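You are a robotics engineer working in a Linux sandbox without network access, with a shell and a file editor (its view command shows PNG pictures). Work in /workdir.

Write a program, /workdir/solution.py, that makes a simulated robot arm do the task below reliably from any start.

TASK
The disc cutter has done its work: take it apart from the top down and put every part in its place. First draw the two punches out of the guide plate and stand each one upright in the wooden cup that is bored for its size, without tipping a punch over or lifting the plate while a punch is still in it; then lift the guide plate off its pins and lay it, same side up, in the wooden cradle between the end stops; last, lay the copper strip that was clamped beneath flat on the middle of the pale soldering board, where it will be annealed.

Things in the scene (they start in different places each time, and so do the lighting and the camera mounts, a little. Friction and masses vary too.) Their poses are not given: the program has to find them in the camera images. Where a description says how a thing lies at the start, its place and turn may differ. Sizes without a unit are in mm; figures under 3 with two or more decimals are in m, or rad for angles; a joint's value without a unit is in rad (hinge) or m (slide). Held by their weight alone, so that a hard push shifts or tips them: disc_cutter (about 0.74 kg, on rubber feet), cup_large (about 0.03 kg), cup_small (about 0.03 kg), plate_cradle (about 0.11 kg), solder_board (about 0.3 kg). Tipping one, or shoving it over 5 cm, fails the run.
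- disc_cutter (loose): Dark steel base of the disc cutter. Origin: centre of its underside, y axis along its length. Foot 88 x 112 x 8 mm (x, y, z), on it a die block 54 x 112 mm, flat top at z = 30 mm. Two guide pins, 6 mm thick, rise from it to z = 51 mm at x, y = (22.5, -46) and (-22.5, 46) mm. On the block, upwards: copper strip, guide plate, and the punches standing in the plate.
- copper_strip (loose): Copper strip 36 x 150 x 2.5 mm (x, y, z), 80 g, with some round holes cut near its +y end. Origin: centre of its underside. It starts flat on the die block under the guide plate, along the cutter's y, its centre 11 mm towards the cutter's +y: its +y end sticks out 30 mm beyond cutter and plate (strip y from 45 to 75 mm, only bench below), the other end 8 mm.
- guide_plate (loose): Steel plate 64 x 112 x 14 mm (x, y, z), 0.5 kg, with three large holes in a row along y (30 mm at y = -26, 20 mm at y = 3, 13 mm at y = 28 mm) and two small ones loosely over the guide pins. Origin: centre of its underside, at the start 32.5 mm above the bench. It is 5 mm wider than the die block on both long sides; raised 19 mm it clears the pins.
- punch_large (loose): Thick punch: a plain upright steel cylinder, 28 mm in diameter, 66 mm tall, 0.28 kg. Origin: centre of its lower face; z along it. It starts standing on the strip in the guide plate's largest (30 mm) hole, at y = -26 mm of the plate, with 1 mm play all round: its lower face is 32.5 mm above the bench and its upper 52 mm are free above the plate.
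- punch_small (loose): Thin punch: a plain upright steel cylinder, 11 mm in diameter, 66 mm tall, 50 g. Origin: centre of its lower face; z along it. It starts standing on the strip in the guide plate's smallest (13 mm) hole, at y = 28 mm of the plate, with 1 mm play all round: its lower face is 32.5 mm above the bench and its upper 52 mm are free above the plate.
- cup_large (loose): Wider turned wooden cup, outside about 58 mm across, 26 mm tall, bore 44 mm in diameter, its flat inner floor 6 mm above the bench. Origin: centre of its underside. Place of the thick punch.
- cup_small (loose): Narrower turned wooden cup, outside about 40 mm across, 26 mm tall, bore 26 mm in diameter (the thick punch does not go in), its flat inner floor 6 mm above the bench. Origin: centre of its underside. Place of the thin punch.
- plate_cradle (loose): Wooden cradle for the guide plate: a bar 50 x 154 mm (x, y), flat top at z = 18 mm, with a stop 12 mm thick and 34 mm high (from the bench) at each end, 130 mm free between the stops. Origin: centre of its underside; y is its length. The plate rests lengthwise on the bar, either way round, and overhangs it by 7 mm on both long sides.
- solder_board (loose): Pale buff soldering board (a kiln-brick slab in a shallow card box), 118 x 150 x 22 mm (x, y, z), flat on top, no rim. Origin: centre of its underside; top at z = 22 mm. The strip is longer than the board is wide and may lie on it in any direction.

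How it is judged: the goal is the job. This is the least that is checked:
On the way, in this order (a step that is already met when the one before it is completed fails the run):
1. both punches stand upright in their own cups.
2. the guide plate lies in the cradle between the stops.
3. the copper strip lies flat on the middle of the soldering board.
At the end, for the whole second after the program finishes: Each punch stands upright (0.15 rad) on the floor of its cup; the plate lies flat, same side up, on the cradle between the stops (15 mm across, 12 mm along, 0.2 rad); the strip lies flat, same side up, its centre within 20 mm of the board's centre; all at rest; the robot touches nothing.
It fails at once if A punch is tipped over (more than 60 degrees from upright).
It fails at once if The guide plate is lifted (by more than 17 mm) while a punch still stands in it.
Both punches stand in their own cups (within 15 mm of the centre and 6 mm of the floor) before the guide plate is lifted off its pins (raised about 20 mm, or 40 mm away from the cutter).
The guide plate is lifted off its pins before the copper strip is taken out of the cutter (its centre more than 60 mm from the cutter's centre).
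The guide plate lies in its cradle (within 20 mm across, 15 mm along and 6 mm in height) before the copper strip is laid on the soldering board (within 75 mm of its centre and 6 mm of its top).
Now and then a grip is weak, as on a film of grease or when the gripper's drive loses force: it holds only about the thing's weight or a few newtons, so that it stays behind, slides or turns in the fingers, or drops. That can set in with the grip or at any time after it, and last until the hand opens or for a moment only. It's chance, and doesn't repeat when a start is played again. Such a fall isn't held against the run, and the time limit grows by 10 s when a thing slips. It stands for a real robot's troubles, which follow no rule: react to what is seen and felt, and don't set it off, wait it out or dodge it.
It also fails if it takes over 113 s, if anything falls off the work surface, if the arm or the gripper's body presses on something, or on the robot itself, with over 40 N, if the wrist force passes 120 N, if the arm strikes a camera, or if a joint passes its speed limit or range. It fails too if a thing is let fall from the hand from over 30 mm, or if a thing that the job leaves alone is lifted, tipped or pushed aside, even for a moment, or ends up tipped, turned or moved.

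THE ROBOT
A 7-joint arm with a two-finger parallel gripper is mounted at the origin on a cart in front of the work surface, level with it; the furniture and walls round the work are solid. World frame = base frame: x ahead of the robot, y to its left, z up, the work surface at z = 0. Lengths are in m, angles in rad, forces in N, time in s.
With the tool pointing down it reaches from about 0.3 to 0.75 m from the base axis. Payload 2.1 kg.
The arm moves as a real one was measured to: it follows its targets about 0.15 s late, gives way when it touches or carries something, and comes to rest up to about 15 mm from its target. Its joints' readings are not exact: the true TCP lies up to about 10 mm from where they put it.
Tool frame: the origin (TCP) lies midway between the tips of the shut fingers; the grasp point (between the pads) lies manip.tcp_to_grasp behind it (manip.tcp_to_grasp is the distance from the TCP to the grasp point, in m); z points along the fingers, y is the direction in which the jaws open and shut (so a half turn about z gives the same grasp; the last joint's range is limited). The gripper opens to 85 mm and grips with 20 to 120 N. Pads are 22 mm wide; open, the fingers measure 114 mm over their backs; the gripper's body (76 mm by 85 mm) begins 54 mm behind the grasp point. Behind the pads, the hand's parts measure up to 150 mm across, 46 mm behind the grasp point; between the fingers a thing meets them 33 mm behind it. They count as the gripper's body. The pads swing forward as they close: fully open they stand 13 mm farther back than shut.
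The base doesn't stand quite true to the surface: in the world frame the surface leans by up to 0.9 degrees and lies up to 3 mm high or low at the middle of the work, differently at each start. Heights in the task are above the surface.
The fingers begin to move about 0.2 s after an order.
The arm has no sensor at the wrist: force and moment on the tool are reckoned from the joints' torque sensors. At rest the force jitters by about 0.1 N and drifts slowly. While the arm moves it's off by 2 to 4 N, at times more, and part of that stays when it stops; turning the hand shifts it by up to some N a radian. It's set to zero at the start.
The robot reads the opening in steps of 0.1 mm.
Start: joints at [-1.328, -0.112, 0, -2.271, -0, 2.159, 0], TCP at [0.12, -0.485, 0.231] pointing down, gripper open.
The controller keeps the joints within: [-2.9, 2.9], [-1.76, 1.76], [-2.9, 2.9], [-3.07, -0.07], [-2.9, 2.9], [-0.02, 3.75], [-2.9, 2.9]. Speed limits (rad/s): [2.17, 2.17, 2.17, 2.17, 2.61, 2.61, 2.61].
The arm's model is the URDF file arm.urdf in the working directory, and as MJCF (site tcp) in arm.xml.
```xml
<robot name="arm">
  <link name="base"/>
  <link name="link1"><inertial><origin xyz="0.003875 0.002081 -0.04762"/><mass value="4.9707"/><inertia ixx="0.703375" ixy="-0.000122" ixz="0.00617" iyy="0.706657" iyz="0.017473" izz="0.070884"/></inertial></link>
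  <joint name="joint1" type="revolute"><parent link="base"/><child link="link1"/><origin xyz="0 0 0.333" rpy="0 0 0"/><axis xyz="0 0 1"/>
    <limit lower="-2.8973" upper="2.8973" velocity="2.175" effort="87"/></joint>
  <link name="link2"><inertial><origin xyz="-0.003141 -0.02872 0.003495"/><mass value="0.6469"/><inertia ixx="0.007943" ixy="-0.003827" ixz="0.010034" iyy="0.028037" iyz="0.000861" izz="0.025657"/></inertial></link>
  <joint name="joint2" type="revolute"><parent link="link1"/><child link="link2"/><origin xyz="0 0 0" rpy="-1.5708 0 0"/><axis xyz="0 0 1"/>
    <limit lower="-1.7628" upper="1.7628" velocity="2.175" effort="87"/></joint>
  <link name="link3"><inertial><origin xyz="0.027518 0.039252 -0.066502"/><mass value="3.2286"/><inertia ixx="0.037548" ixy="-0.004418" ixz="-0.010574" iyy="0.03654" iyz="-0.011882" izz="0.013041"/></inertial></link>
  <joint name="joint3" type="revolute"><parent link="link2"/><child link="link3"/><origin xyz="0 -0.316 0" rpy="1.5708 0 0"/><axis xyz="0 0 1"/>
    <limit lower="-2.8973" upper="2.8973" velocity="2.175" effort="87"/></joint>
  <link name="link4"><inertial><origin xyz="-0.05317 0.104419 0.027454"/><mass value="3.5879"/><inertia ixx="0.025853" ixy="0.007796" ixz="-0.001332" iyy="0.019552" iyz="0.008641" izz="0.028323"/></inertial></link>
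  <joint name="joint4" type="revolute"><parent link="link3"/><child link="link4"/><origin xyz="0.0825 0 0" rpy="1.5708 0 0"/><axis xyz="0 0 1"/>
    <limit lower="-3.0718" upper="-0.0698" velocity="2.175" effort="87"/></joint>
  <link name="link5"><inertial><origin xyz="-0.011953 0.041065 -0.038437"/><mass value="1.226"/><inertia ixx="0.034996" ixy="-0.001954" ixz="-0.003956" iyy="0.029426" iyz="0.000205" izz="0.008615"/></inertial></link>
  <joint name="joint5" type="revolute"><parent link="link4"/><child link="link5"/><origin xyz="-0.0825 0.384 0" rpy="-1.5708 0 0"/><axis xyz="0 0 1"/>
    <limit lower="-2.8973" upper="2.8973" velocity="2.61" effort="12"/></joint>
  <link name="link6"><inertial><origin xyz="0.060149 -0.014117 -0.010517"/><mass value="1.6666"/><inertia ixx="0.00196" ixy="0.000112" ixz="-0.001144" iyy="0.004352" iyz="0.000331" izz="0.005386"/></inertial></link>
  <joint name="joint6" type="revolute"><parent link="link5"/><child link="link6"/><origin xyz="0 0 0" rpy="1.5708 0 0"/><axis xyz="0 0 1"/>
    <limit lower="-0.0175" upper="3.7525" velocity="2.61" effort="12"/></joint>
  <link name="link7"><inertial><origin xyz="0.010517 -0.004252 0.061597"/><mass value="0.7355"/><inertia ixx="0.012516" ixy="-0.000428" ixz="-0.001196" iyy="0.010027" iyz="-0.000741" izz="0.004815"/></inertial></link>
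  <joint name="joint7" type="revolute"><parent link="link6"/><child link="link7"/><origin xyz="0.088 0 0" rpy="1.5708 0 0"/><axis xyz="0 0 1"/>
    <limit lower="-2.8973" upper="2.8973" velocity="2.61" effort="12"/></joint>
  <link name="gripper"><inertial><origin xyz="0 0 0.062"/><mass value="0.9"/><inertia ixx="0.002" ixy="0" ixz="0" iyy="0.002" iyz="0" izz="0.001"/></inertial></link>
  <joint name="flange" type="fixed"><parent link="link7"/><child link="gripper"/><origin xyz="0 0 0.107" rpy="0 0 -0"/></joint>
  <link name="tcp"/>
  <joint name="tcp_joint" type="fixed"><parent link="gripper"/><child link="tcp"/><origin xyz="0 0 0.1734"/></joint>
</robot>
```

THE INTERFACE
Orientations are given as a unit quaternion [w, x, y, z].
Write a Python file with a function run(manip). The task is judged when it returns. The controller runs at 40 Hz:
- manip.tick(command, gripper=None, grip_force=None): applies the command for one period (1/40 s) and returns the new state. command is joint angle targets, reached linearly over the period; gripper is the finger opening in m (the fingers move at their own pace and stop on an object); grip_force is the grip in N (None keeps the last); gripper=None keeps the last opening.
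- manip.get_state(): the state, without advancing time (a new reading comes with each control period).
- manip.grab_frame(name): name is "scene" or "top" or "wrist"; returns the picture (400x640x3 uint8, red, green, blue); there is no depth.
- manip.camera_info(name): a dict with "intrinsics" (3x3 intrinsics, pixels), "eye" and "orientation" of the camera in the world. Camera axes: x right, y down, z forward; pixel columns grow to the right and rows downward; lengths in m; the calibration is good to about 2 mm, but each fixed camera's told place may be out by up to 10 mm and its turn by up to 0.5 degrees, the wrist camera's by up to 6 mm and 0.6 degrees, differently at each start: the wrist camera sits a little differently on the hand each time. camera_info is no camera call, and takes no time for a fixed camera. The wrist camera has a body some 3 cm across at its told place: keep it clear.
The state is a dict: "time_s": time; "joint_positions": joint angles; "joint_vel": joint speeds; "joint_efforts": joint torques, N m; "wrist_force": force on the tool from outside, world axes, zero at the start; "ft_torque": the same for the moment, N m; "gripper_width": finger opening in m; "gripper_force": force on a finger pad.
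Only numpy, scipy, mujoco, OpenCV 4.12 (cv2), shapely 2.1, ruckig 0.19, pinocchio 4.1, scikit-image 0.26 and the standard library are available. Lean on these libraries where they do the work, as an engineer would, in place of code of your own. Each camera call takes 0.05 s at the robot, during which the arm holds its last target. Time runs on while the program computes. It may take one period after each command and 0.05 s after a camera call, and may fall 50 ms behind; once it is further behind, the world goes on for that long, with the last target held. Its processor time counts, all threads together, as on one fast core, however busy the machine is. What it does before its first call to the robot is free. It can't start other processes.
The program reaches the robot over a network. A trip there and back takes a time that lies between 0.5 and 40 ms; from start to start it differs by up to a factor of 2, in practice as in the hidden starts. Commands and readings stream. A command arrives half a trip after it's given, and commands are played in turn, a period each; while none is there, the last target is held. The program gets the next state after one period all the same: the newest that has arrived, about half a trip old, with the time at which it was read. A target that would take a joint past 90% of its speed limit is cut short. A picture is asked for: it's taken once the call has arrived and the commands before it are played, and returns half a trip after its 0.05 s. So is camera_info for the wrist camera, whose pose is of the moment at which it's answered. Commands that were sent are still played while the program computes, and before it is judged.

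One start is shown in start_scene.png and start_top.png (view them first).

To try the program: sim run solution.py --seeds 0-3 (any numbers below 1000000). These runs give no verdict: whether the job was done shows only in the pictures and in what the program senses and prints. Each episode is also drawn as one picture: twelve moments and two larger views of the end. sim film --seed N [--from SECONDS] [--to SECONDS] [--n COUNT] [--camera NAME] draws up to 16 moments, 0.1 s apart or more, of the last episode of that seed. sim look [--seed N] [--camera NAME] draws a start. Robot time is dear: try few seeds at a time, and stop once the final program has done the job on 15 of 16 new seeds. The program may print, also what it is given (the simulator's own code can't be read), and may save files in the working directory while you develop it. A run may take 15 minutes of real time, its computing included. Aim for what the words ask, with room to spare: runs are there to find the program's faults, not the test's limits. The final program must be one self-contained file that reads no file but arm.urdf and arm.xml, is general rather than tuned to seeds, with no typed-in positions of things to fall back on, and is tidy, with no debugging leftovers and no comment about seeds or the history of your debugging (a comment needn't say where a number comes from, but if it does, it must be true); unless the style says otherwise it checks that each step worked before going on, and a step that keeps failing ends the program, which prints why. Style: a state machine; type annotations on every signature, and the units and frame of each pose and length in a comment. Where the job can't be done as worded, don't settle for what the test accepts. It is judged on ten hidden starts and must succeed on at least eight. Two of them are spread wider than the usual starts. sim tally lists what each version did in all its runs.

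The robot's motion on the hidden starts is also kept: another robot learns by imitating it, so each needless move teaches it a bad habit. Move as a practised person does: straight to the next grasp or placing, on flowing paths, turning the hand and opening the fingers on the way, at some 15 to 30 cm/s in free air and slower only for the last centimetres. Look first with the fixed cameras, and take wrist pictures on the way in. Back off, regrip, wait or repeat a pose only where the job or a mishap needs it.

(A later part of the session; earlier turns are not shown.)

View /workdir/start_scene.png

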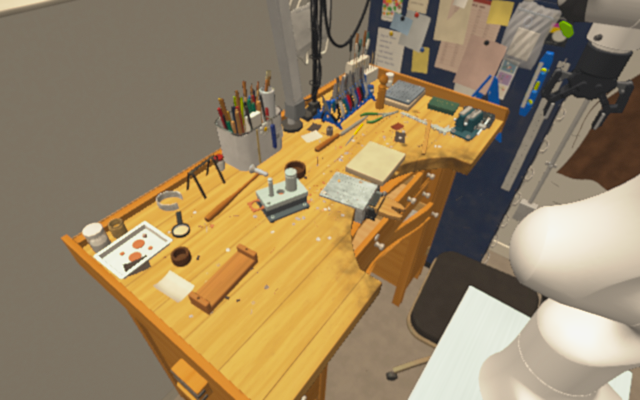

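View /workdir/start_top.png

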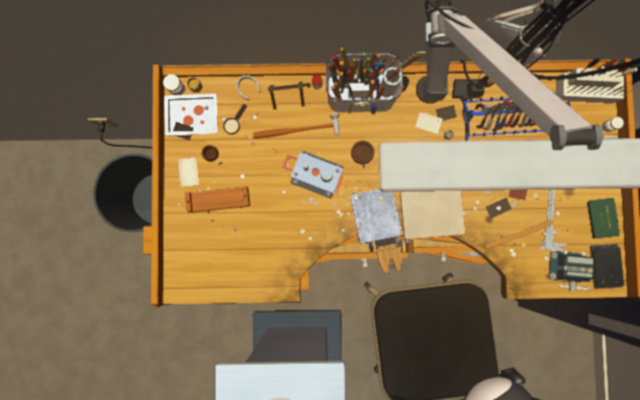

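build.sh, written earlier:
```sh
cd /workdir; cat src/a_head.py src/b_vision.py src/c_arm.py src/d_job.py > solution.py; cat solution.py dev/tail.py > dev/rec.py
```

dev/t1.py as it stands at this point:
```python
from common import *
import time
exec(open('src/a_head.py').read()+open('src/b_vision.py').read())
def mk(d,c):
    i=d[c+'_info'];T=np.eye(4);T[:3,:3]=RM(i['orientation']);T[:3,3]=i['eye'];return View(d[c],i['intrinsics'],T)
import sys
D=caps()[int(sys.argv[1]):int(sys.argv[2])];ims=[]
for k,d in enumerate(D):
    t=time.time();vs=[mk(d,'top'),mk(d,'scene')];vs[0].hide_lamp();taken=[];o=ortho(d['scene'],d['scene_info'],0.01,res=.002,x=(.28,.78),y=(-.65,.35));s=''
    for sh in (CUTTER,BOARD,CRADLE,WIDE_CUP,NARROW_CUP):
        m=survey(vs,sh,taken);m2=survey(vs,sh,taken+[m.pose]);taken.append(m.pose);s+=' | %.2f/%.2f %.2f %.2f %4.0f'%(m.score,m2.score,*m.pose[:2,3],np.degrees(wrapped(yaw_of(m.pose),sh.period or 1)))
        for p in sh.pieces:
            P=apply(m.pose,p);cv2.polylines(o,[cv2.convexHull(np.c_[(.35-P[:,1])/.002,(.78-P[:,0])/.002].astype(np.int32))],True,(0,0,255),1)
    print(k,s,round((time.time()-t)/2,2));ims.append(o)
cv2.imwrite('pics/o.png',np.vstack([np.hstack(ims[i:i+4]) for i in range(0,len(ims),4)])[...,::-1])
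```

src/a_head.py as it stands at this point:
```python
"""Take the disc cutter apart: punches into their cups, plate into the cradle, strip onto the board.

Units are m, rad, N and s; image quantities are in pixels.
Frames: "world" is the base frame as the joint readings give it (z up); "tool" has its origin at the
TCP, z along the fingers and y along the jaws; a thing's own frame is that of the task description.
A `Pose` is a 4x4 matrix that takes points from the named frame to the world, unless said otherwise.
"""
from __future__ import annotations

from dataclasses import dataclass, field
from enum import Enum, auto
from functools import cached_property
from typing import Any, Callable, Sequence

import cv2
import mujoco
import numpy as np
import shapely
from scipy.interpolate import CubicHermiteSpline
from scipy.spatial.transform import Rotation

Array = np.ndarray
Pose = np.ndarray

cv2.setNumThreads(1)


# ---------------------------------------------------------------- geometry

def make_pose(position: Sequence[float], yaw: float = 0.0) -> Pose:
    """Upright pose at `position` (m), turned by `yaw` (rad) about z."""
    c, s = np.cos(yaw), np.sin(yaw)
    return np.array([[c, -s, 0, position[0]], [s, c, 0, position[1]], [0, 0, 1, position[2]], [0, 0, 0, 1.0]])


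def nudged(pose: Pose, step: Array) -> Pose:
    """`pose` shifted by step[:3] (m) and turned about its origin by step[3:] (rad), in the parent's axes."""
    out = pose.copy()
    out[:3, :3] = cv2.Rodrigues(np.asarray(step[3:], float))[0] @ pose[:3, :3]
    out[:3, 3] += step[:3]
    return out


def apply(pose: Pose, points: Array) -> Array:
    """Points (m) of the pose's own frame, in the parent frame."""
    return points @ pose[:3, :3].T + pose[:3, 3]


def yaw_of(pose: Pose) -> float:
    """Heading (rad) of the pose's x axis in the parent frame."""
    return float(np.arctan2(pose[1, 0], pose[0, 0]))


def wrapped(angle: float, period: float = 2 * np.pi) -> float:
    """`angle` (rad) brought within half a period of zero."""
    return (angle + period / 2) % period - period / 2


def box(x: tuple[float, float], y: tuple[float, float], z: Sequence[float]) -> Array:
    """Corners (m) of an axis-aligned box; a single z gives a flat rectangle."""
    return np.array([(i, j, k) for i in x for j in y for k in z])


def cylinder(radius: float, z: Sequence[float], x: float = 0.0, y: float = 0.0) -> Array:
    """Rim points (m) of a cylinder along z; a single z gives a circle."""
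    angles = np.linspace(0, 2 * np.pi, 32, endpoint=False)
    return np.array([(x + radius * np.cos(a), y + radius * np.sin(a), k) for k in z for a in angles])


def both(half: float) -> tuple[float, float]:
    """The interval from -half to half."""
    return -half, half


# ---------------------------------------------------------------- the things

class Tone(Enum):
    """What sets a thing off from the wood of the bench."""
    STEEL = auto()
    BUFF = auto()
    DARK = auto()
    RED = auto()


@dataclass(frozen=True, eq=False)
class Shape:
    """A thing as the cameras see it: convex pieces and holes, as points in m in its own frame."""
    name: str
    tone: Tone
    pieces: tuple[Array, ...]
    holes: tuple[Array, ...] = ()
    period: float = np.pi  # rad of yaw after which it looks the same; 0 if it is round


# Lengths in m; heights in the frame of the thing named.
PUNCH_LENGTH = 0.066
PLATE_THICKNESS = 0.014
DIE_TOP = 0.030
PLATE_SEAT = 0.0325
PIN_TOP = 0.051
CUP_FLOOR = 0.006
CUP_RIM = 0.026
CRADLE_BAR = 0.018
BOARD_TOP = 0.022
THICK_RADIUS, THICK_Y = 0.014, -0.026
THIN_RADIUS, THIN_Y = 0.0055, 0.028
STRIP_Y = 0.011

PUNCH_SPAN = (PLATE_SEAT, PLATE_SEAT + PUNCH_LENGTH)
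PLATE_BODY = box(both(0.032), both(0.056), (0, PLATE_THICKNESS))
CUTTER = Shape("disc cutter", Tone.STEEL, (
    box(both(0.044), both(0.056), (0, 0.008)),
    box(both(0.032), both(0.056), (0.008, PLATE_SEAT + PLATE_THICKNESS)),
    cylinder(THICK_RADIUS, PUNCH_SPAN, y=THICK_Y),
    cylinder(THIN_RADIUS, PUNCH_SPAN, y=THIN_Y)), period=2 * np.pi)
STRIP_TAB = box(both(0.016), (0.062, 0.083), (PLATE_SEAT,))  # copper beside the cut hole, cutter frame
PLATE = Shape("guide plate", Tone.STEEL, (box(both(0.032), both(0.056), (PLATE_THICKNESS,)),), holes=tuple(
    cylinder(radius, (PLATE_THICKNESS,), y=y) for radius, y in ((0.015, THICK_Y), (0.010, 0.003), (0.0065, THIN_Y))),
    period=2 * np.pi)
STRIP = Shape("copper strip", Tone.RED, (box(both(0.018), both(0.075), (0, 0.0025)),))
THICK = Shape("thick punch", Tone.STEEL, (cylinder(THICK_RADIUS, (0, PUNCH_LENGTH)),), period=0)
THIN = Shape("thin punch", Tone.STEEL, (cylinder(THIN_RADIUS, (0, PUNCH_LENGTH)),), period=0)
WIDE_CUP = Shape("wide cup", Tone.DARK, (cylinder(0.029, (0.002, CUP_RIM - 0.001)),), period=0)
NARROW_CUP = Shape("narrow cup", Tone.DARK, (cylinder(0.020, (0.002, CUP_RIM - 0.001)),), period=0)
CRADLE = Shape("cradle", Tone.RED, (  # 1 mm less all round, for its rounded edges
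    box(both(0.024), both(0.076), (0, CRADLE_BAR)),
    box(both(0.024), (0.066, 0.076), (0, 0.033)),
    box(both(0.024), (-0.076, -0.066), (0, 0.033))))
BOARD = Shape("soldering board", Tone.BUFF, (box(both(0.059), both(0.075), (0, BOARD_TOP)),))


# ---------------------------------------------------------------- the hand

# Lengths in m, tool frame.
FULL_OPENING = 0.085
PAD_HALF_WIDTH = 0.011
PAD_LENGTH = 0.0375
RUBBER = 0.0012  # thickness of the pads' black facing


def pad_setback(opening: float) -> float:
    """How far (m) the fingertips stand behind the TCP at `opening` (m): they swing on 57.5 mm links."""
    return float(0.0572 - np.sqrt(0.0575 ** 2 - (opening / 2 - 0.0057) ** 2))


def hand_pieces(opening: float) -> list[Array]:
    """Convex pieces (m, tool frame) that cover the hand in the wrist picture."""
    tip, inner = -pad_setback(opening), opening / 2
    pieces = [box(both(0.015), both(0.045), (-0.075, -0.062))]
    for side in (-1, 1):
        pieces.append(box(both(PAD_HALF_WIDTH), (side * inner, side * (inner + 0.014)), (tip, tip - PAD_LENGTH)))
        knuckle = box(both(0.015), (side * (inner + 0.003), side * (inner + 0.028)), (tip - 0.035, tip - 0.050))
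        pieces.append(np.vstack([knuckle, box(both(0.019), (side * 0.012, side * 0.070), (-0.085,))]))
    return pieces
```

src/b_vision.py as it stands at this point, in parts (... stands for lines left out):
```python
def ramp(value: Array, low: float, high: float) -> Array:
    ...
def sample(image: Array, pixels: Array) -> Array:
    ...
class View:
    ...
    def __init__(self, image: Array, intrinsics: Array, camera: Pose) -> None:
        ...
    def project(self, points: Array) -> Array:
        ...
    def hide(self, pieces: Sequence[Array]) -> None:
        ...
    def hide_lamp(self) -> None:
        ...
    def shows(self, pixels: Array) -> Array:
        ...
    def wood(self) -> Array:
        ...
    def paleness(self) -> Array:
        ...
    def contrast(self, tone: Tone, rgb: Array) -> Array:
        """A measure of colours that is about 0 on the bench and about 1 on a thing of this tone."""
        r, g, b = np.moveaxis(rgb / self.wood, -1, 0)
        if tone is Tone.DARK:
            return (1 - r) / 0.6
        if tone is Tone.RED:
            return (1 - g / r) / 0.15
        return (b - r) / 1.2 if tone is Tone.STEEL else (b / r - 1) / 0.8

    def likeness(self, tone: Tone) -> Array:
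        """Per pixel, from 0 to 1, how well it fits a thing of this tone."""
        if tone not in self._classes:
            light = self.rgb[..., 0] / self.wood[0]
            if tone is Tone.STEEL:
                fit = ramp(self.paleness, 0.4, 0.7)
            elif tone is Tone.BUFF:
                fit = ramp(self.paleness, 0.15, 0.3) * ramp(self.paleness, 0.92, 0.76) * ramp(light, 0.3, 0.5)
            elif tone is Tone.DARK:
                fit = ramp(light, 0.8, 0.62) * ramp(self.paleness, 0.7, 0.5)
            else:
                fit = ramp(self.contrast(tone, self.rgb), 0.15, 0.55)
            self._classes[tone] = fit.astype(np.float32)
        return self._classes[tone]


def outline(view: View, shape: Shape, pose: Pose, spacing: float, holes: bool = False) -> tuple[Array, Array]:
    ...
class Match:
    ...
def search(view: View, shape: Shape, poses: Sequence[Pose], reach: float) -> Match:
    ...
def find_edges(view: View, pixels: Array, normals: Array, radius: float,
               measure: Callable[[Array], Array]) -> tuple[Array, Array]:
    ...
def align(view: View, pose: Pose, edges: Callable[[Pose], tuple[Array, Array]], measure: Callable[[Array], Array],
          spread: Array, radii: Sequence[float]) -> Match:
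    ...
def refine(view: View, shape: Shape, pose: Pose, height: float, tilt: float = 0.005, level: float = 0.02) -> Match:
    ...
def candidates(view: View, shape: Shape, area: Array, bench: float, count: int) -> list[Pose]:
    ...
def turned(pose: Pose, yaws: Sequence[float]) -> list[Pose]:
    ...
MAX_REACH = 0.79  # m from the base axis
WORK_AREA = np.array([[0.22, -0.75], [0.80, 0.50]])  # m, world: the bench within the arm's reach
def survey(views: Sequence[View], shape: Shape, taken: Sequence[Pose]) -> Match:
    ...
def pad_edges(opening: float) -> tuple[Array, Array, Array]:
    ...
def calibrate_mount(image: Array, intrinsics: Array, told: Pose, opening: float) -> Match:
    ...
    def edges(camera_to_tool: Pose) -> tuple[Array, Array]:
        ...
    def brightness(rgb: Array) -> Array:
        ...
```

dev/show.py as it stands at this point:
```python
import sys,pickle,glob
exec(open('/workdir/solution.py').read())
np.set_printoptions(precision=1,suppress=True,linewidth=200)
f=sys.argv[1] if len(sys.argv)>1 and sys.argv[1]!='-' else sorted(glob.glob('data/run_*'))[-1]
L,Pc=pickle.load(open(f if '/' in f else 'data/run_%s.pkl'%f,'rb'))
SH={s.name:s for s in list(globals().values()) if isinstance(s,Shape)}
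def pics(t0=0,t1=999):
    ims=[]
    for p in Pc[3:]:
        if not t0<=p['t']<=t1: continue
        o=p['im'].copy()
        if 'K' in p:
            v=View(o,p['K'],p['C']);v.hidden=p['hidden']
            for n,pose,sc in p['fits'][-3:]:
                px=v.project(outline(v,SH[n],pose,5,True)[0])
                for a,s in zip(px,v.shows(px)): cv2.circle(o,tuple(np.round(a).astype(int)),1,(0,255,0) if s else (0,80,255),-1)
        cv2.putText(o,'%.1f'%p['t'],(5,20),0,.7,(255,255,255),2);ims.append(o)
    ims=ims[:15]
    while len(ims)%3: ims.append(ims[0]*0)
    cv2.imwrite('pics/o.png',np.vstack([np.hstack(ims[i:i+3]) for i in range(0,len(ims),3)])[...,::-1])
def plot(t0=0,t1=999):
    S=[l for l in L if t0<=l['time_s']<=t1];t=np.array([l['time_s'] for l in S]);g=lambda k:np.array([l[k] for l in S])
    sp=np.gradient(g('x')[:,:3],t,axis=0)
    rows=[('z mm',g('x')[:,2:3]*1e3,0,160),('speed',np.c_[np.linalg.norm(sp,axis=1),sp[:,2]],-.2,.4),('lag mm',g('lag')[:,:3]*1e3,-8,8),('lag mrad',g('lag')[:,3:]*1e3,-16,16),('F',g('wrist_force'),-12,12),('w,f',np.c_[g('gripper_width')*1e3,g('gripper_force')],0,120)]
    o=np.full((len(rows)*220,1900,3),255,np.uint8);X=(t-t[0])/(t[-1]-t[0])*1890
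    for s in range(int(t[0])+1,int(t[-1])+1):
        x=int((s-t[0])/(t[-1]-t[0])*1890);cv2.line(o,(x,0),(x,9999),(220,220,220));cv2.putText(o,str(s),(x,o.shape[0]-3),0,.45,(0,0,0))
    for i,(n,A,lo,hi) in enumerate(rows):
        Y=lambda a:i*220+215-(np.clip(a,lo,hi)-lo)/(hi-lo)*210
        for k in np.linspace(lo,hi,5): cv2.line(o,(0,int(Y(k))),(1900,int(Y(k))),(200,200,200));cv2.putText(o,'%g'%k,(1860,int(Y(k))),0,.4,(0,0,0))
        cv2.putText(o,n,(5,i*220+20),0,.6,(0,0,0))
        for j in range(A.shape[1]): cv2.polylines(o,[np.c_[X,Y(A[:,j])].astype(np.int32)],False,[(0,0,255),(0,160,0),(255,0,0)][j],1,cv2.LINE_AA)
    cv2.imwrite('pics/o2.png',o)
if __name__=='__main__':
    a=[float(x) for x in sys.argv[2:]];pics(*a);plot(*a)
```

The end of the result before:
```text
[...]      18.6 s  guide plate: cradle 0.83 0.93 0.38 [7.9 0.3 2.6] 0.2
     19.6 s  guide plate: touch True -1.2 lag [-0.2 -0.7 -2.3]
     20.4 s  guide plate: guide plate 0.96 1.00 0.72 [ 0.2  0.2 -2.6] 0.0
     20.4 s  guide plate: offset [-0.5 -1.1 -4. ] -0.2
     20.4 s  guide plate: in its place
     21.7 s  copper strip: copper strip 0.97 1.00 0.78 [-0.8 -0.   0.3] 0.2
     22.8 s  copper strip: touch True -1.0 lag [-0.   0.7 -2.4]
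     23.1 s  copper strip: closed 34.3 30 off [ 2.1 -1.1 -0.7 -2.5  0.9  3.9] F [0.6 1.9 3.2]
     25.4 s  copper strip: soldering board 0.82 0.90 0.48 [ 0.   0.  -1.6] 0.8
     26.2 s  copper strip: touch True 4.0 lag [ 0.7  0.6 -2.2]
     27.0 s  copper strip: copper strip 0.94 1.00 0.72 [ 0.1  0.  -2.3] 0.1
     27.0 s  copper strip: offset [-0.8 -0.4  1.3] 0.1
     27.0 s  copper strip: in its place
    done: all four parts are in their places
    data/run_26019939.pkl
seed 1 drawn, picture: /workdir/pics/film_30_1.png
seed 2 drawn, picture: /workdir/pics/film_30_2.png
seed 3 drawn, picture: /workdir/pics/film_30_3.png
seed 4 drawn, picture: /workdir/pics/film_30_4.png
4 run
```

```bash
cd /workdir; python dev/show.py 26009608 12 15; cp pics/o.png pics/o3.png; python dev/show.py 26023214
```

View /workdir/pics/o3.png

View /workdir/pics/o2.png

View /workdir/pics/o.png

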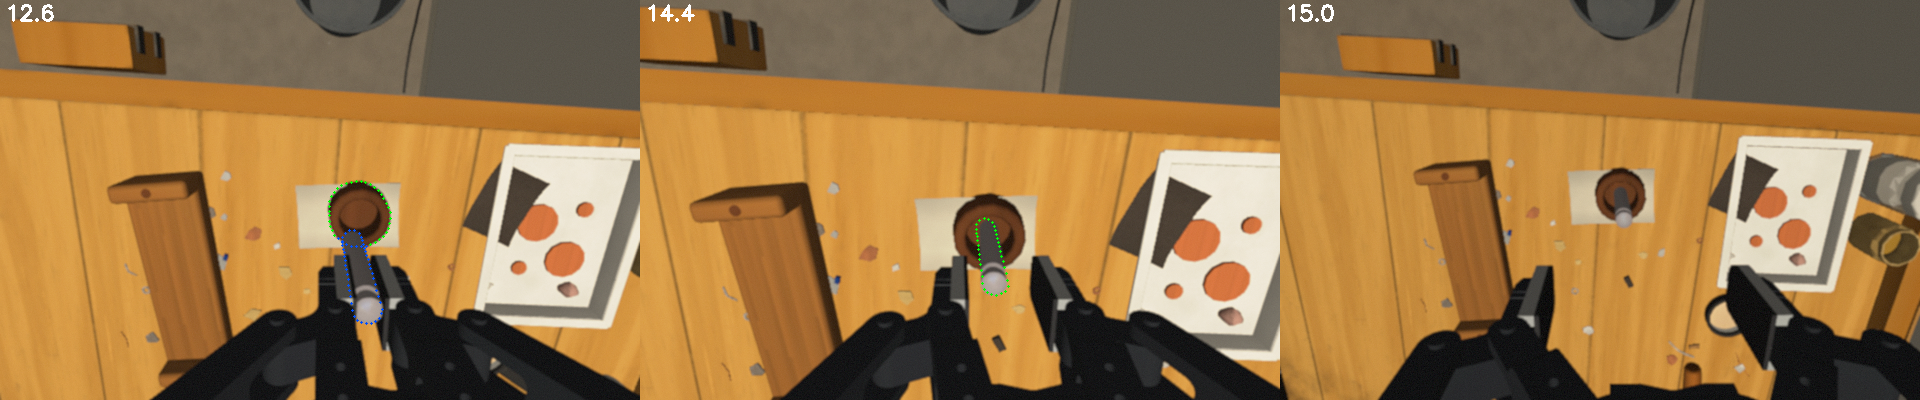

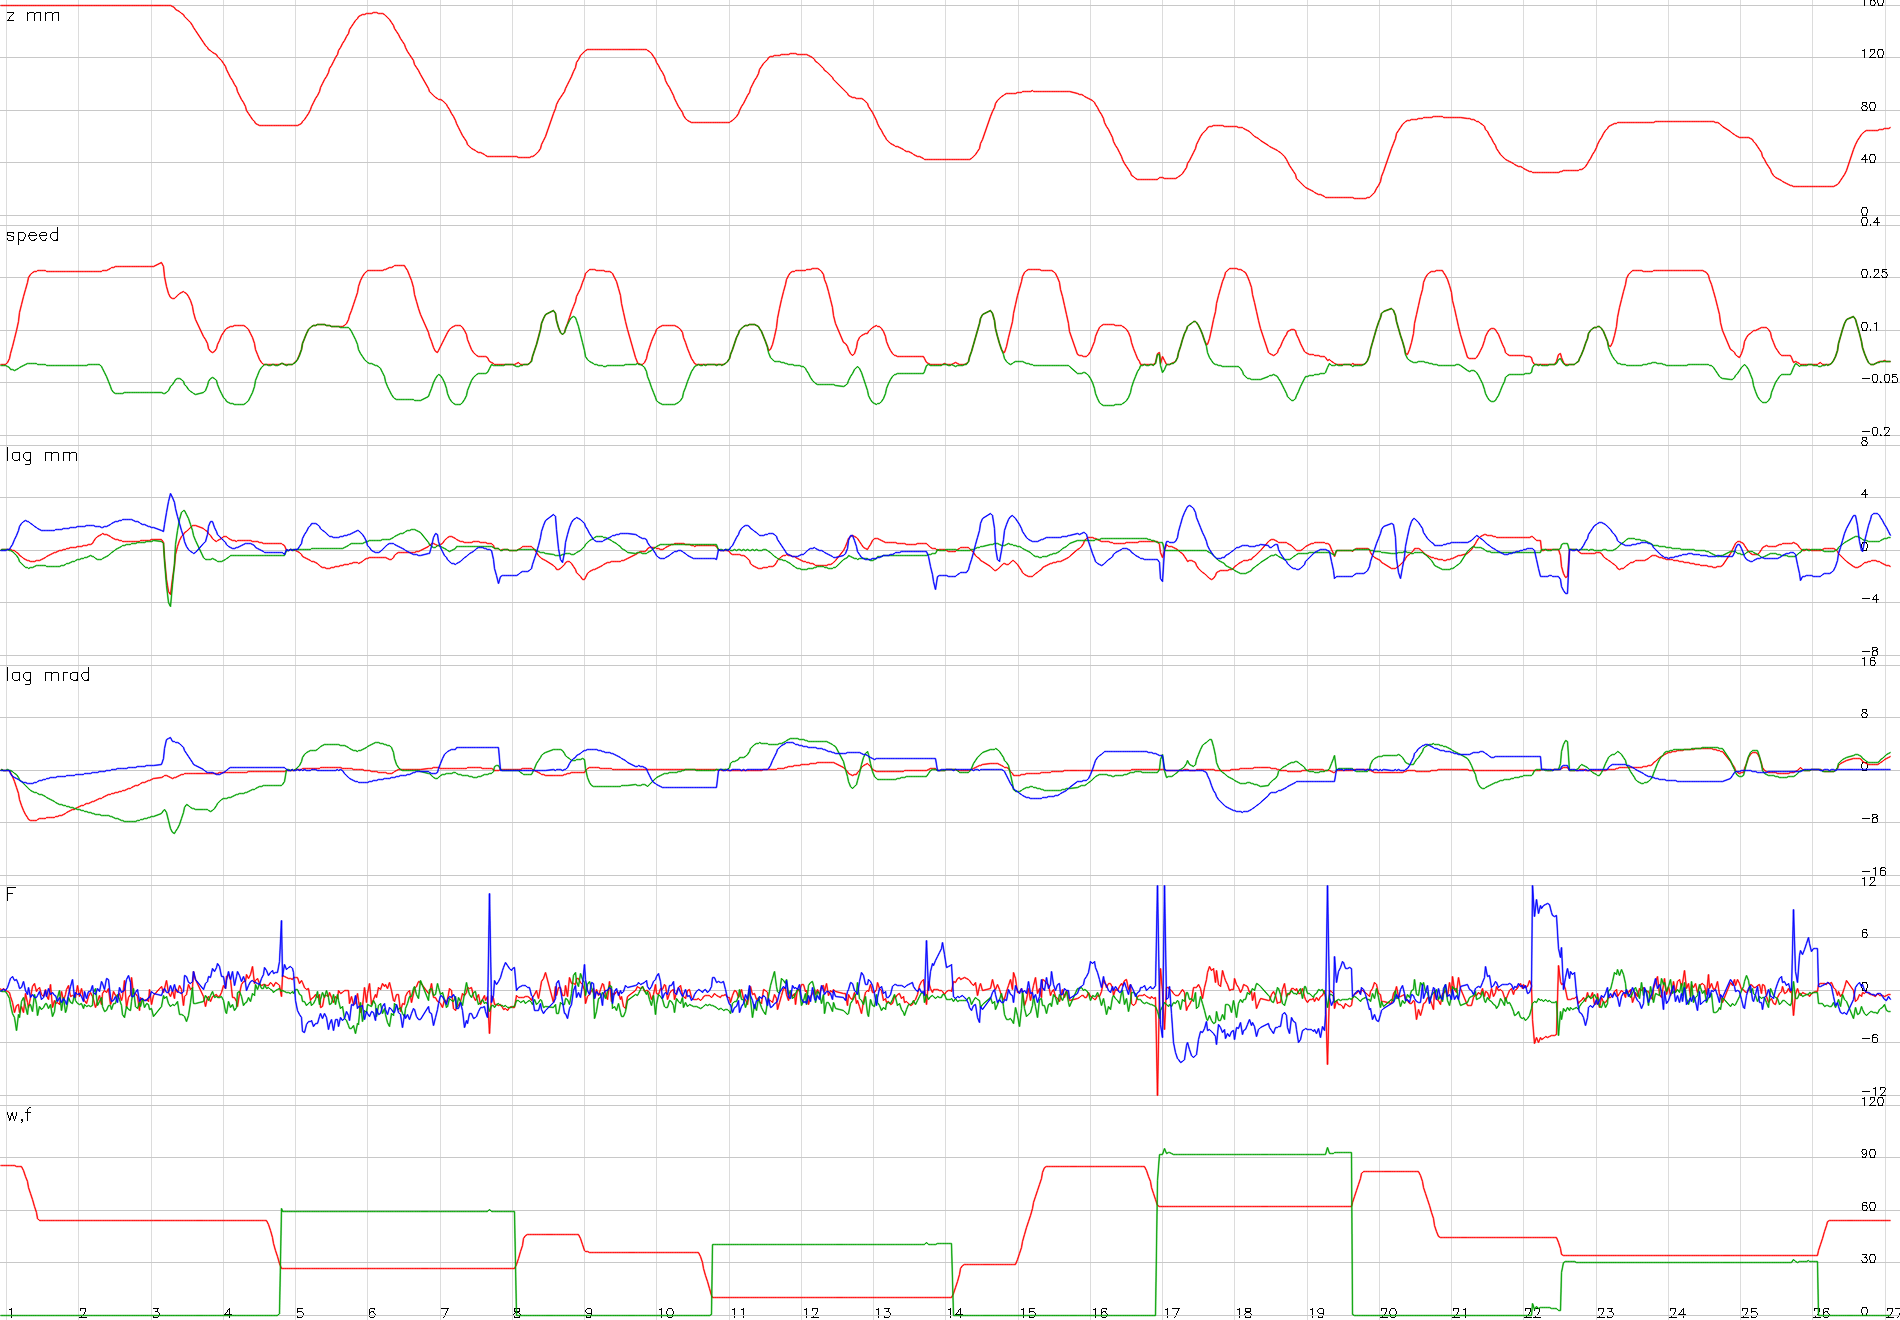

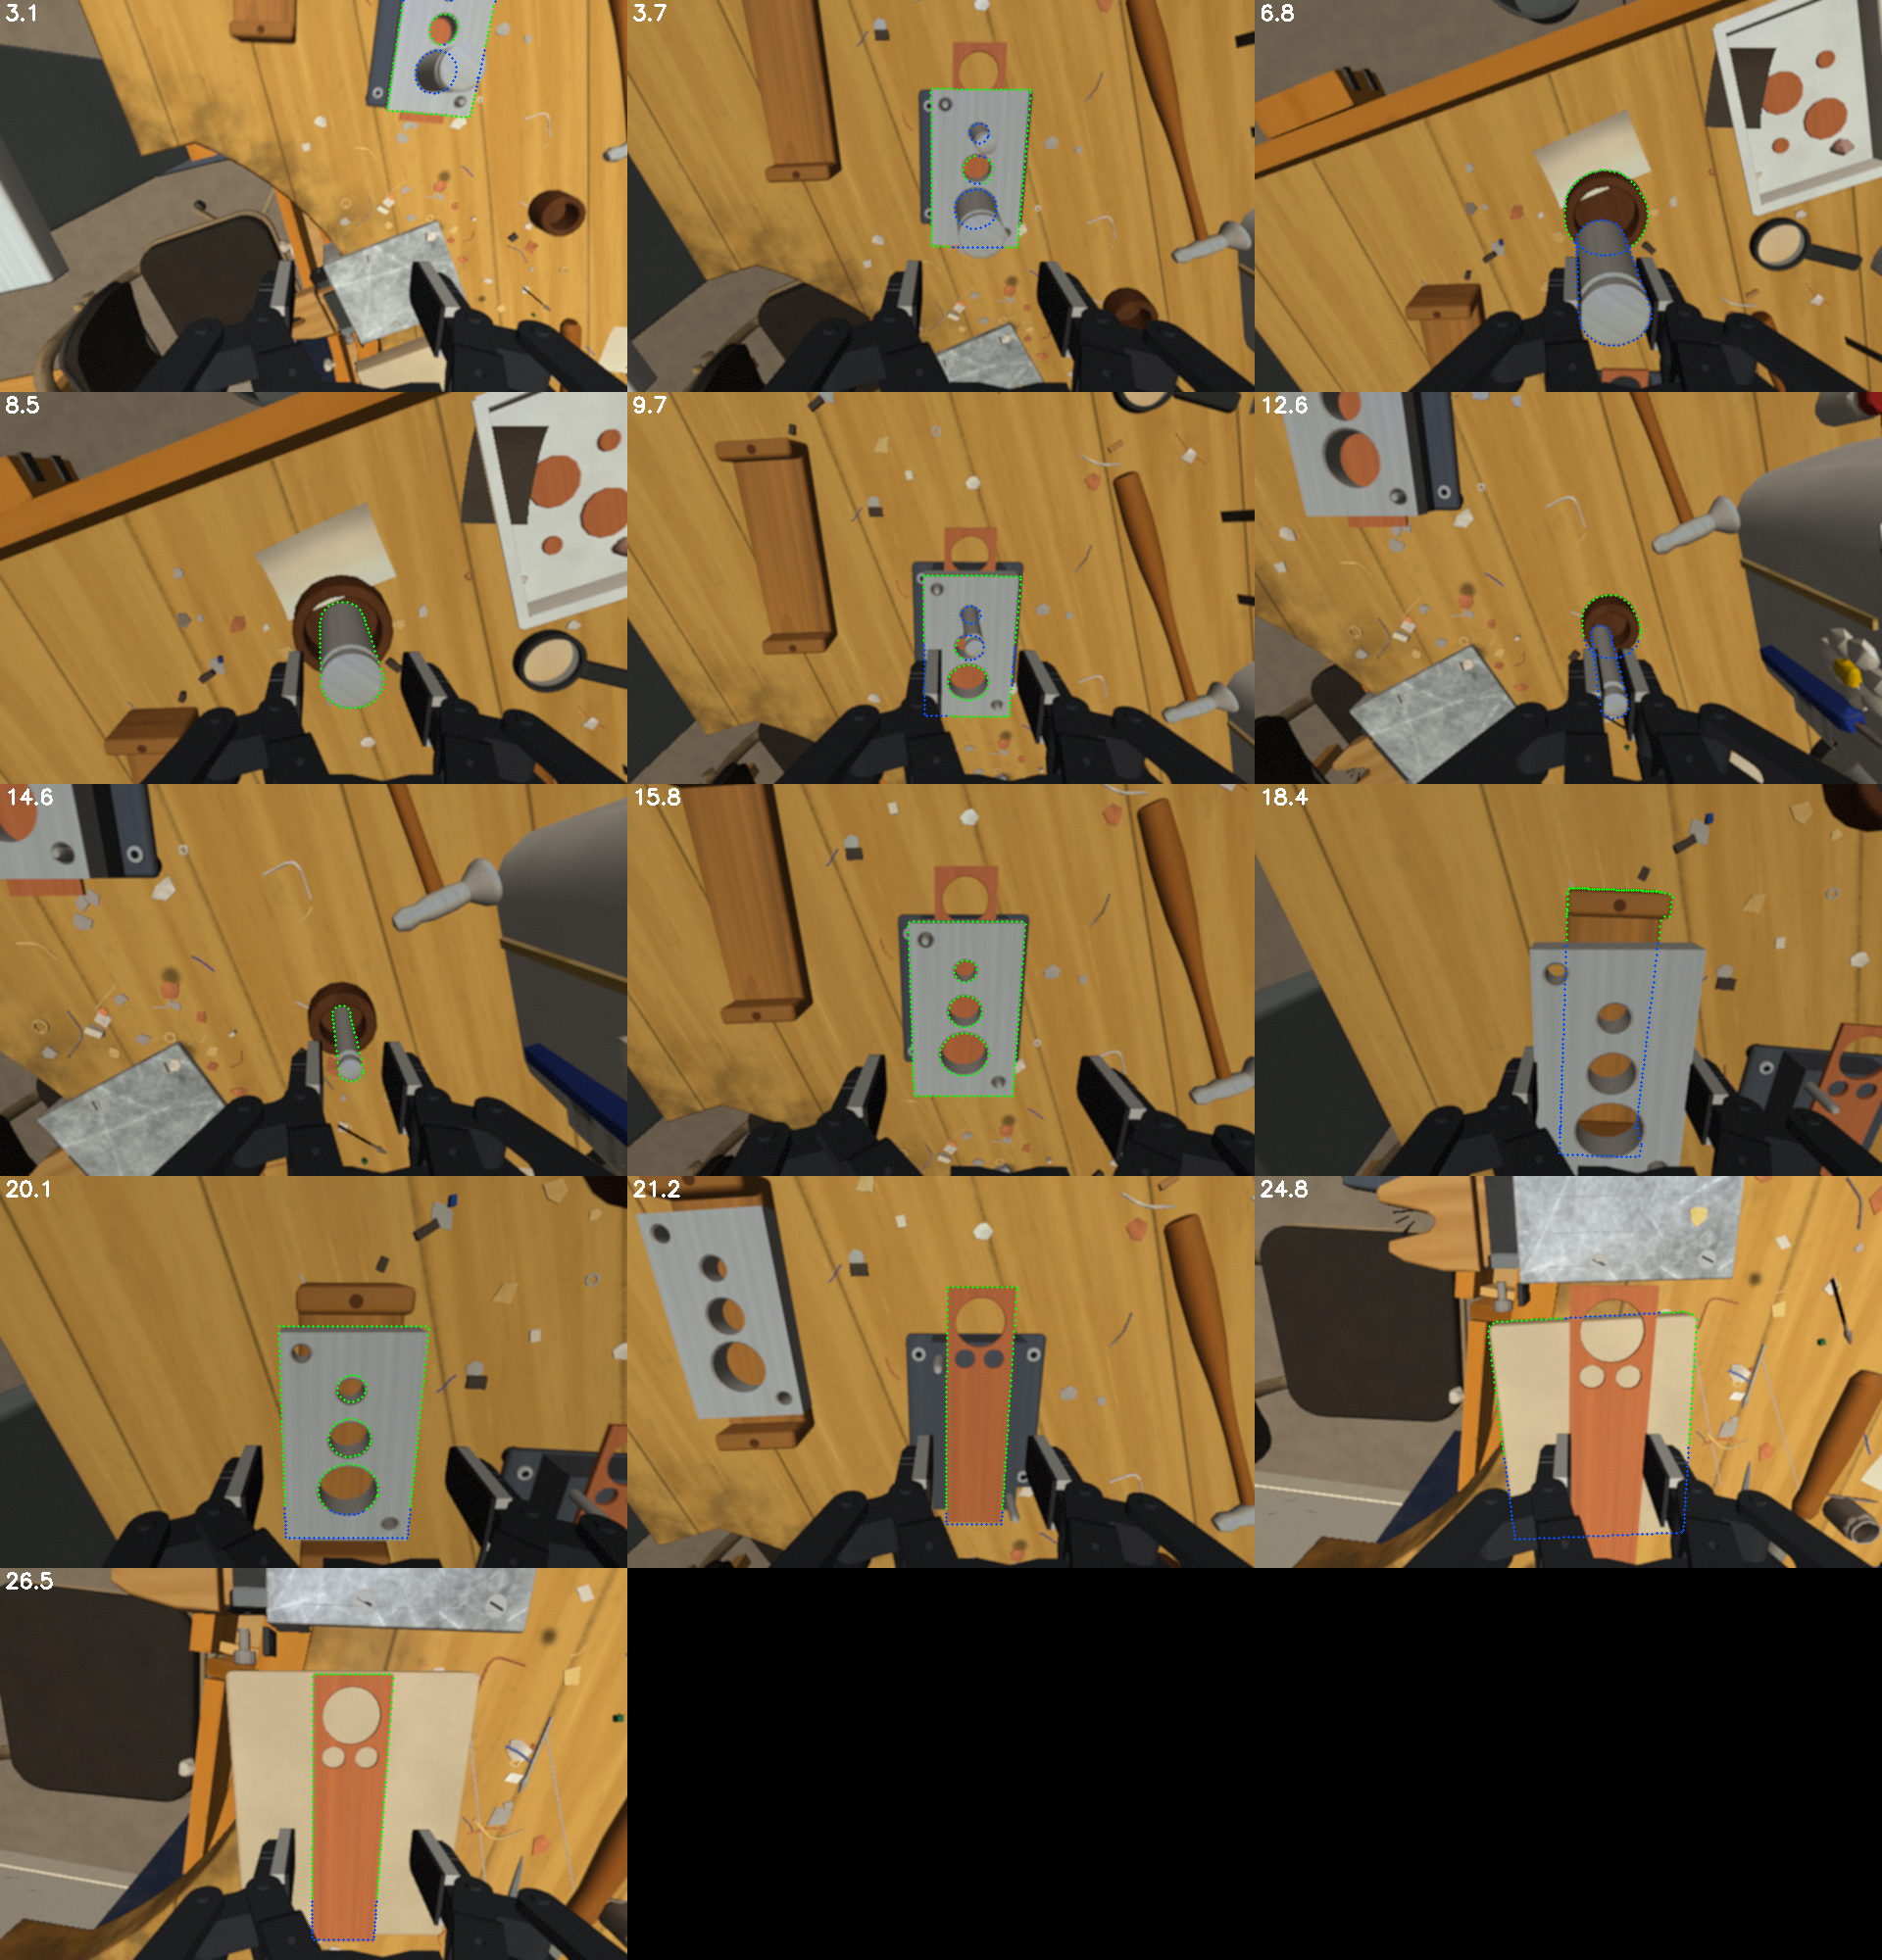

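```bash
cd /workdir; python - <<'E'
s=open('src/a_head.py').read()
s=s.replace("    STEEL = auto()\n","    STEEL = auto()  # grey, in light or shade\n    BRIGHT = auto()  # grey and facing up\n").replace('"guide plate", Tone.STEEL','"guide plate", Tone.BRIGHT')
open('src/a_head.py','w').write(s)
s=open('src/b_vision.py').read()
s=s.replace('''        return (b - r) / 1.2 if tone is Tone.STEEL else (b / r - 1) / 0.8''','''        if tone is Tone.BRIGHT:
            return (b ** GAMMA - 1) / 3
        return (b / r - 1) / 0.8''').replace("if tone is Tone.STEEL:\n                fit","if tone in (Tone.STEEL, Tone.BRIGHT):\n                fit").replace("** 1.7","** GAMMA").replace("(1 - r) / 0.6","(1 - r ** GAMMA) / 0.7")
s=s.replace("def ramp(","GAMMA = 1.7  # power of the pixel values at which a blurred edge is found in its true place\n\n\ndef ramp(",1)
open('src/b_vision.py','w').write(s)
E
sh dev/build.sh
cat > dev/refit.py <<'E'
exec(open('dev/show.py').read().split("if __name__")[0])
for f in sorted(glob.glob('data/run_*'))[-5:]:
  L,Pc=pickle.load(open(f,'rb'));print(f)
  for p in Pc[3:]:
    for n,pose,sc in p['fits'][-1:]:
        v=View(p['im'],p['K'],p['C']);v.hidden=p['hidden'].copy()
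        if 'punch' in n: v.hidden*=0
        if n in('cradle','soldering board','copper strip'):continue
        m=refine(v,SH[n],pose,*((.02,.01) if 'plate' in n else (.004,)));print('  %.1f %-12s %.2f %.2f'%(p['t'],n,sc,m.score),pose[:3,3]*1e3,(m.pose-pose)[:3,3]*1e3,m.pose[:2,2]*57.3)
E
python dev/refit.py
```

```text
data/run_25871046.pkl
  3.3 guide plate  0.99 1.00 [615.9 -93.6  38.8] [ 0.2 -0.1 -0.8] [-0.2  0.2]
  3.8 guide plate  0.98 1.00 [617.3 -94.3  40.7] [-0.1 -0.2 -1.6] [-0.3 -0.1]
  7.3 wide cup     0.91 0.92 [624.  147.2   5.4] [0.  0.4 0.8] [0. 0.]
  9.2 thick punch  0.98 1.00 [624.4 146.1  11.7] [0.1 0.4 0.8] [-0.5  0.1]
  10.6 guide plate  0.97 0.99 [620.  -94.4  41.4] [-0.2 -0.6 -1.6] [-0.4  0.1]
  13.6 narrow cup   0.98 0.94 [ 629.8 -252.9    3.9] [ 0. -0. -1.] [0. 0.]
  15.7 thin punch   1.00 0.95 [ 629.6 -255.     5.2] [-0.   0.5  0.7] [0. 0.]
  16.9 guide plate  0.98 1.00 [619.2 -94.   39.7] [-0.  -0.3 -0.6] [-0.4  0.6]
  21.9 guide plate  0.98 0.99 [ 574.4 -423.5   22.5] [ 0.1 -0.2 -0.4] [-0.5  0.1]
data/run_26009608.pkl
  2.9 guide plate  1.00 1.00 [576.7 -65.3  33.5] [ 0.5  0.1 -1. ] [-0.8  0.2]
  3.5 guide plate  1.00 1.00 [579.2 -66.9  36.3] [ 0.  -0.1 -1.2] [-0.4  0. ]
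  6.2 wide cup     0.98 0.94 [ 647.9 -266.1    2.9] [-0.2  0.6  1.2] [-0. -0.]
  8.2 thick punch  0.99 0.88 [ 647.8 -266.1    5.3] [ 0.3 -0.8 -0.9] [-0.4  0.2]
  9.5 guide plate  1.00 1.00 [581.1 -65.5  36.3] [ 0.1 -0.5 -1. ] [-0.5  0.5]
  12.6 narrow cup   0.89 0.91 [644.  219.3  -2.1] [-0.2  0.5  1. ] [-0.  0.]
  14.4 thin punch   0.48 0.52 [642.  219.1   5.4] [ 0.  -0.5 -0.9] [-0.2 -0.1]
data/run_26019939.pkl
  3.1 guide plate  1.00 1.00 [599.3 -15.9  38.4] [ 0.7  0.1 -1.8] [-0.3  0.5]
  3.7 guide plate  0.96 1.00 [603.1 -17.2  41. ] [-0.1 -0.1 -1.8] [-0.2  0.3]
  6.7 wide cup     1.00 1.00 [ 674.  -254.9    4.5] [0.  0.4 0.6] [-0.  0.]
  8.6 thick punch  0.96 0.91 [ 674.3 -255.     6.8] [-0.1 -0.4 -0.5] [0.3 0.3]
  10.1 guide plate  1.00 1.00 [605.5 -16.3  39.7] [-0.1 -0.6 -1.1] [-0.2  0.7]
  12.7 narrow cup   1.00 0.96 [623.  140.4   1.5] [0.  0.2 0.3] [-0.  0.]
  14.6 thin punch   1.00 1.00 [623.4 141.2   5.5] [ 0.  -0.6 -0.8] [-0.2  0.2]
  15.7 guide plate  0.99 1.00 [604.9 -14.2  39.1] [-0.2 -0.6 -1.2] [-0.5  0.2]
  20.4 guide plate  1.00 1.00 [453.7 170.   22.5] [ 0.1 -0.1 -0.6] [-0.7 -0.2]
data/run_26020581.pkl
  3.3 guide plate  1.00 1.00 [611.5   3.1  33.8] [ 0.3  0.1 -0.6] [0.3 0.8]
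  3.9 guide plate  0.95 0.97 [613.9   1.7  37.7] [-0.1 -0.3 -2.9] [-0.1 -0.1]
  6.5 wide cup     1.00 1.00 [ 633.3 -182.9    2.9] [-0.3  0.5  1.2] [ 0. -0.]
  8.5 thick punch  1.00 0.99 [ 633.8 -183.2    5.6] [-0.1 -0.3 -0.2] [0.5 0.7]
  9.7 guide plate  0.98 1.00 [614.6   4.2  39.1] [ 0.3 -1.4 -2.9] [0.  0.2]
  12.6 narrow cup   0.96 0.90 [653.3 228.6  -3.3] [-0.   0.1 -0.1] [-0.  0.]
  14.4 thin punch   0.78 0.90 [653.8 228.4   6. ] [ 0.5 -1.  -1.7] [0.2 0.2]
  15.7 guide plate  0.97 0.98 [614.3   4.1  37.2] [ 0.1 -0.9 -1.8] [0.1 0.5]
  20.1 guide plate  0.97 1.00 [440.3 131.5  21.7] [ 0.1 -0.  -0.4] [-0.2 -0.4]
data/run_26023214.pkl
  3.1 guide plate  0.99 0.98 [578.8 -24.8  36.7] [ 0.3  0.2 -0.8] [-0.1 -0. ]
  3.7 guide plate  0.89 0.98 [581.2 -26.6  39.1] [-0.1 -0.2 -3. ] [-0.4 -0.3]
  6.8 wide cup     0.89 0.91 [634.3 178.    2. ] [0.  0.4 0.8] [0. 0.]
  8.5 thick punch  1.00 1.00 [634.2 177.5  11.2] [0.2 0.2 0.3] [-0.8  0.2]
  9.7 guide plate  0.90 0.99 [583.  -25.8  40.2] [-0.5 -1.2 -2.8] [-0.5 -0.5]
  12.6 narrow cup   0.90 0.90 [ 674.9 -206.5    4.9] [-0.   0.5  0.6] [ 0. -0.]
  14.6 thin punch   1.00 1.00 [ 674.5 -206.9    6.7] [ 0.  -0.4 -0.7] [-0.5  0.2]
  15.8 guide plate  0.94 0.99 [581.2 -25.5  37.3] [-0.1 -0.4 -0.9] [-0.5  0.2]
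  20.1 guide plate  0.72 0.99 [473.2  87.6  23.7] [-0.3 -2.1 -1.5] [-0.9 -0.9]
```

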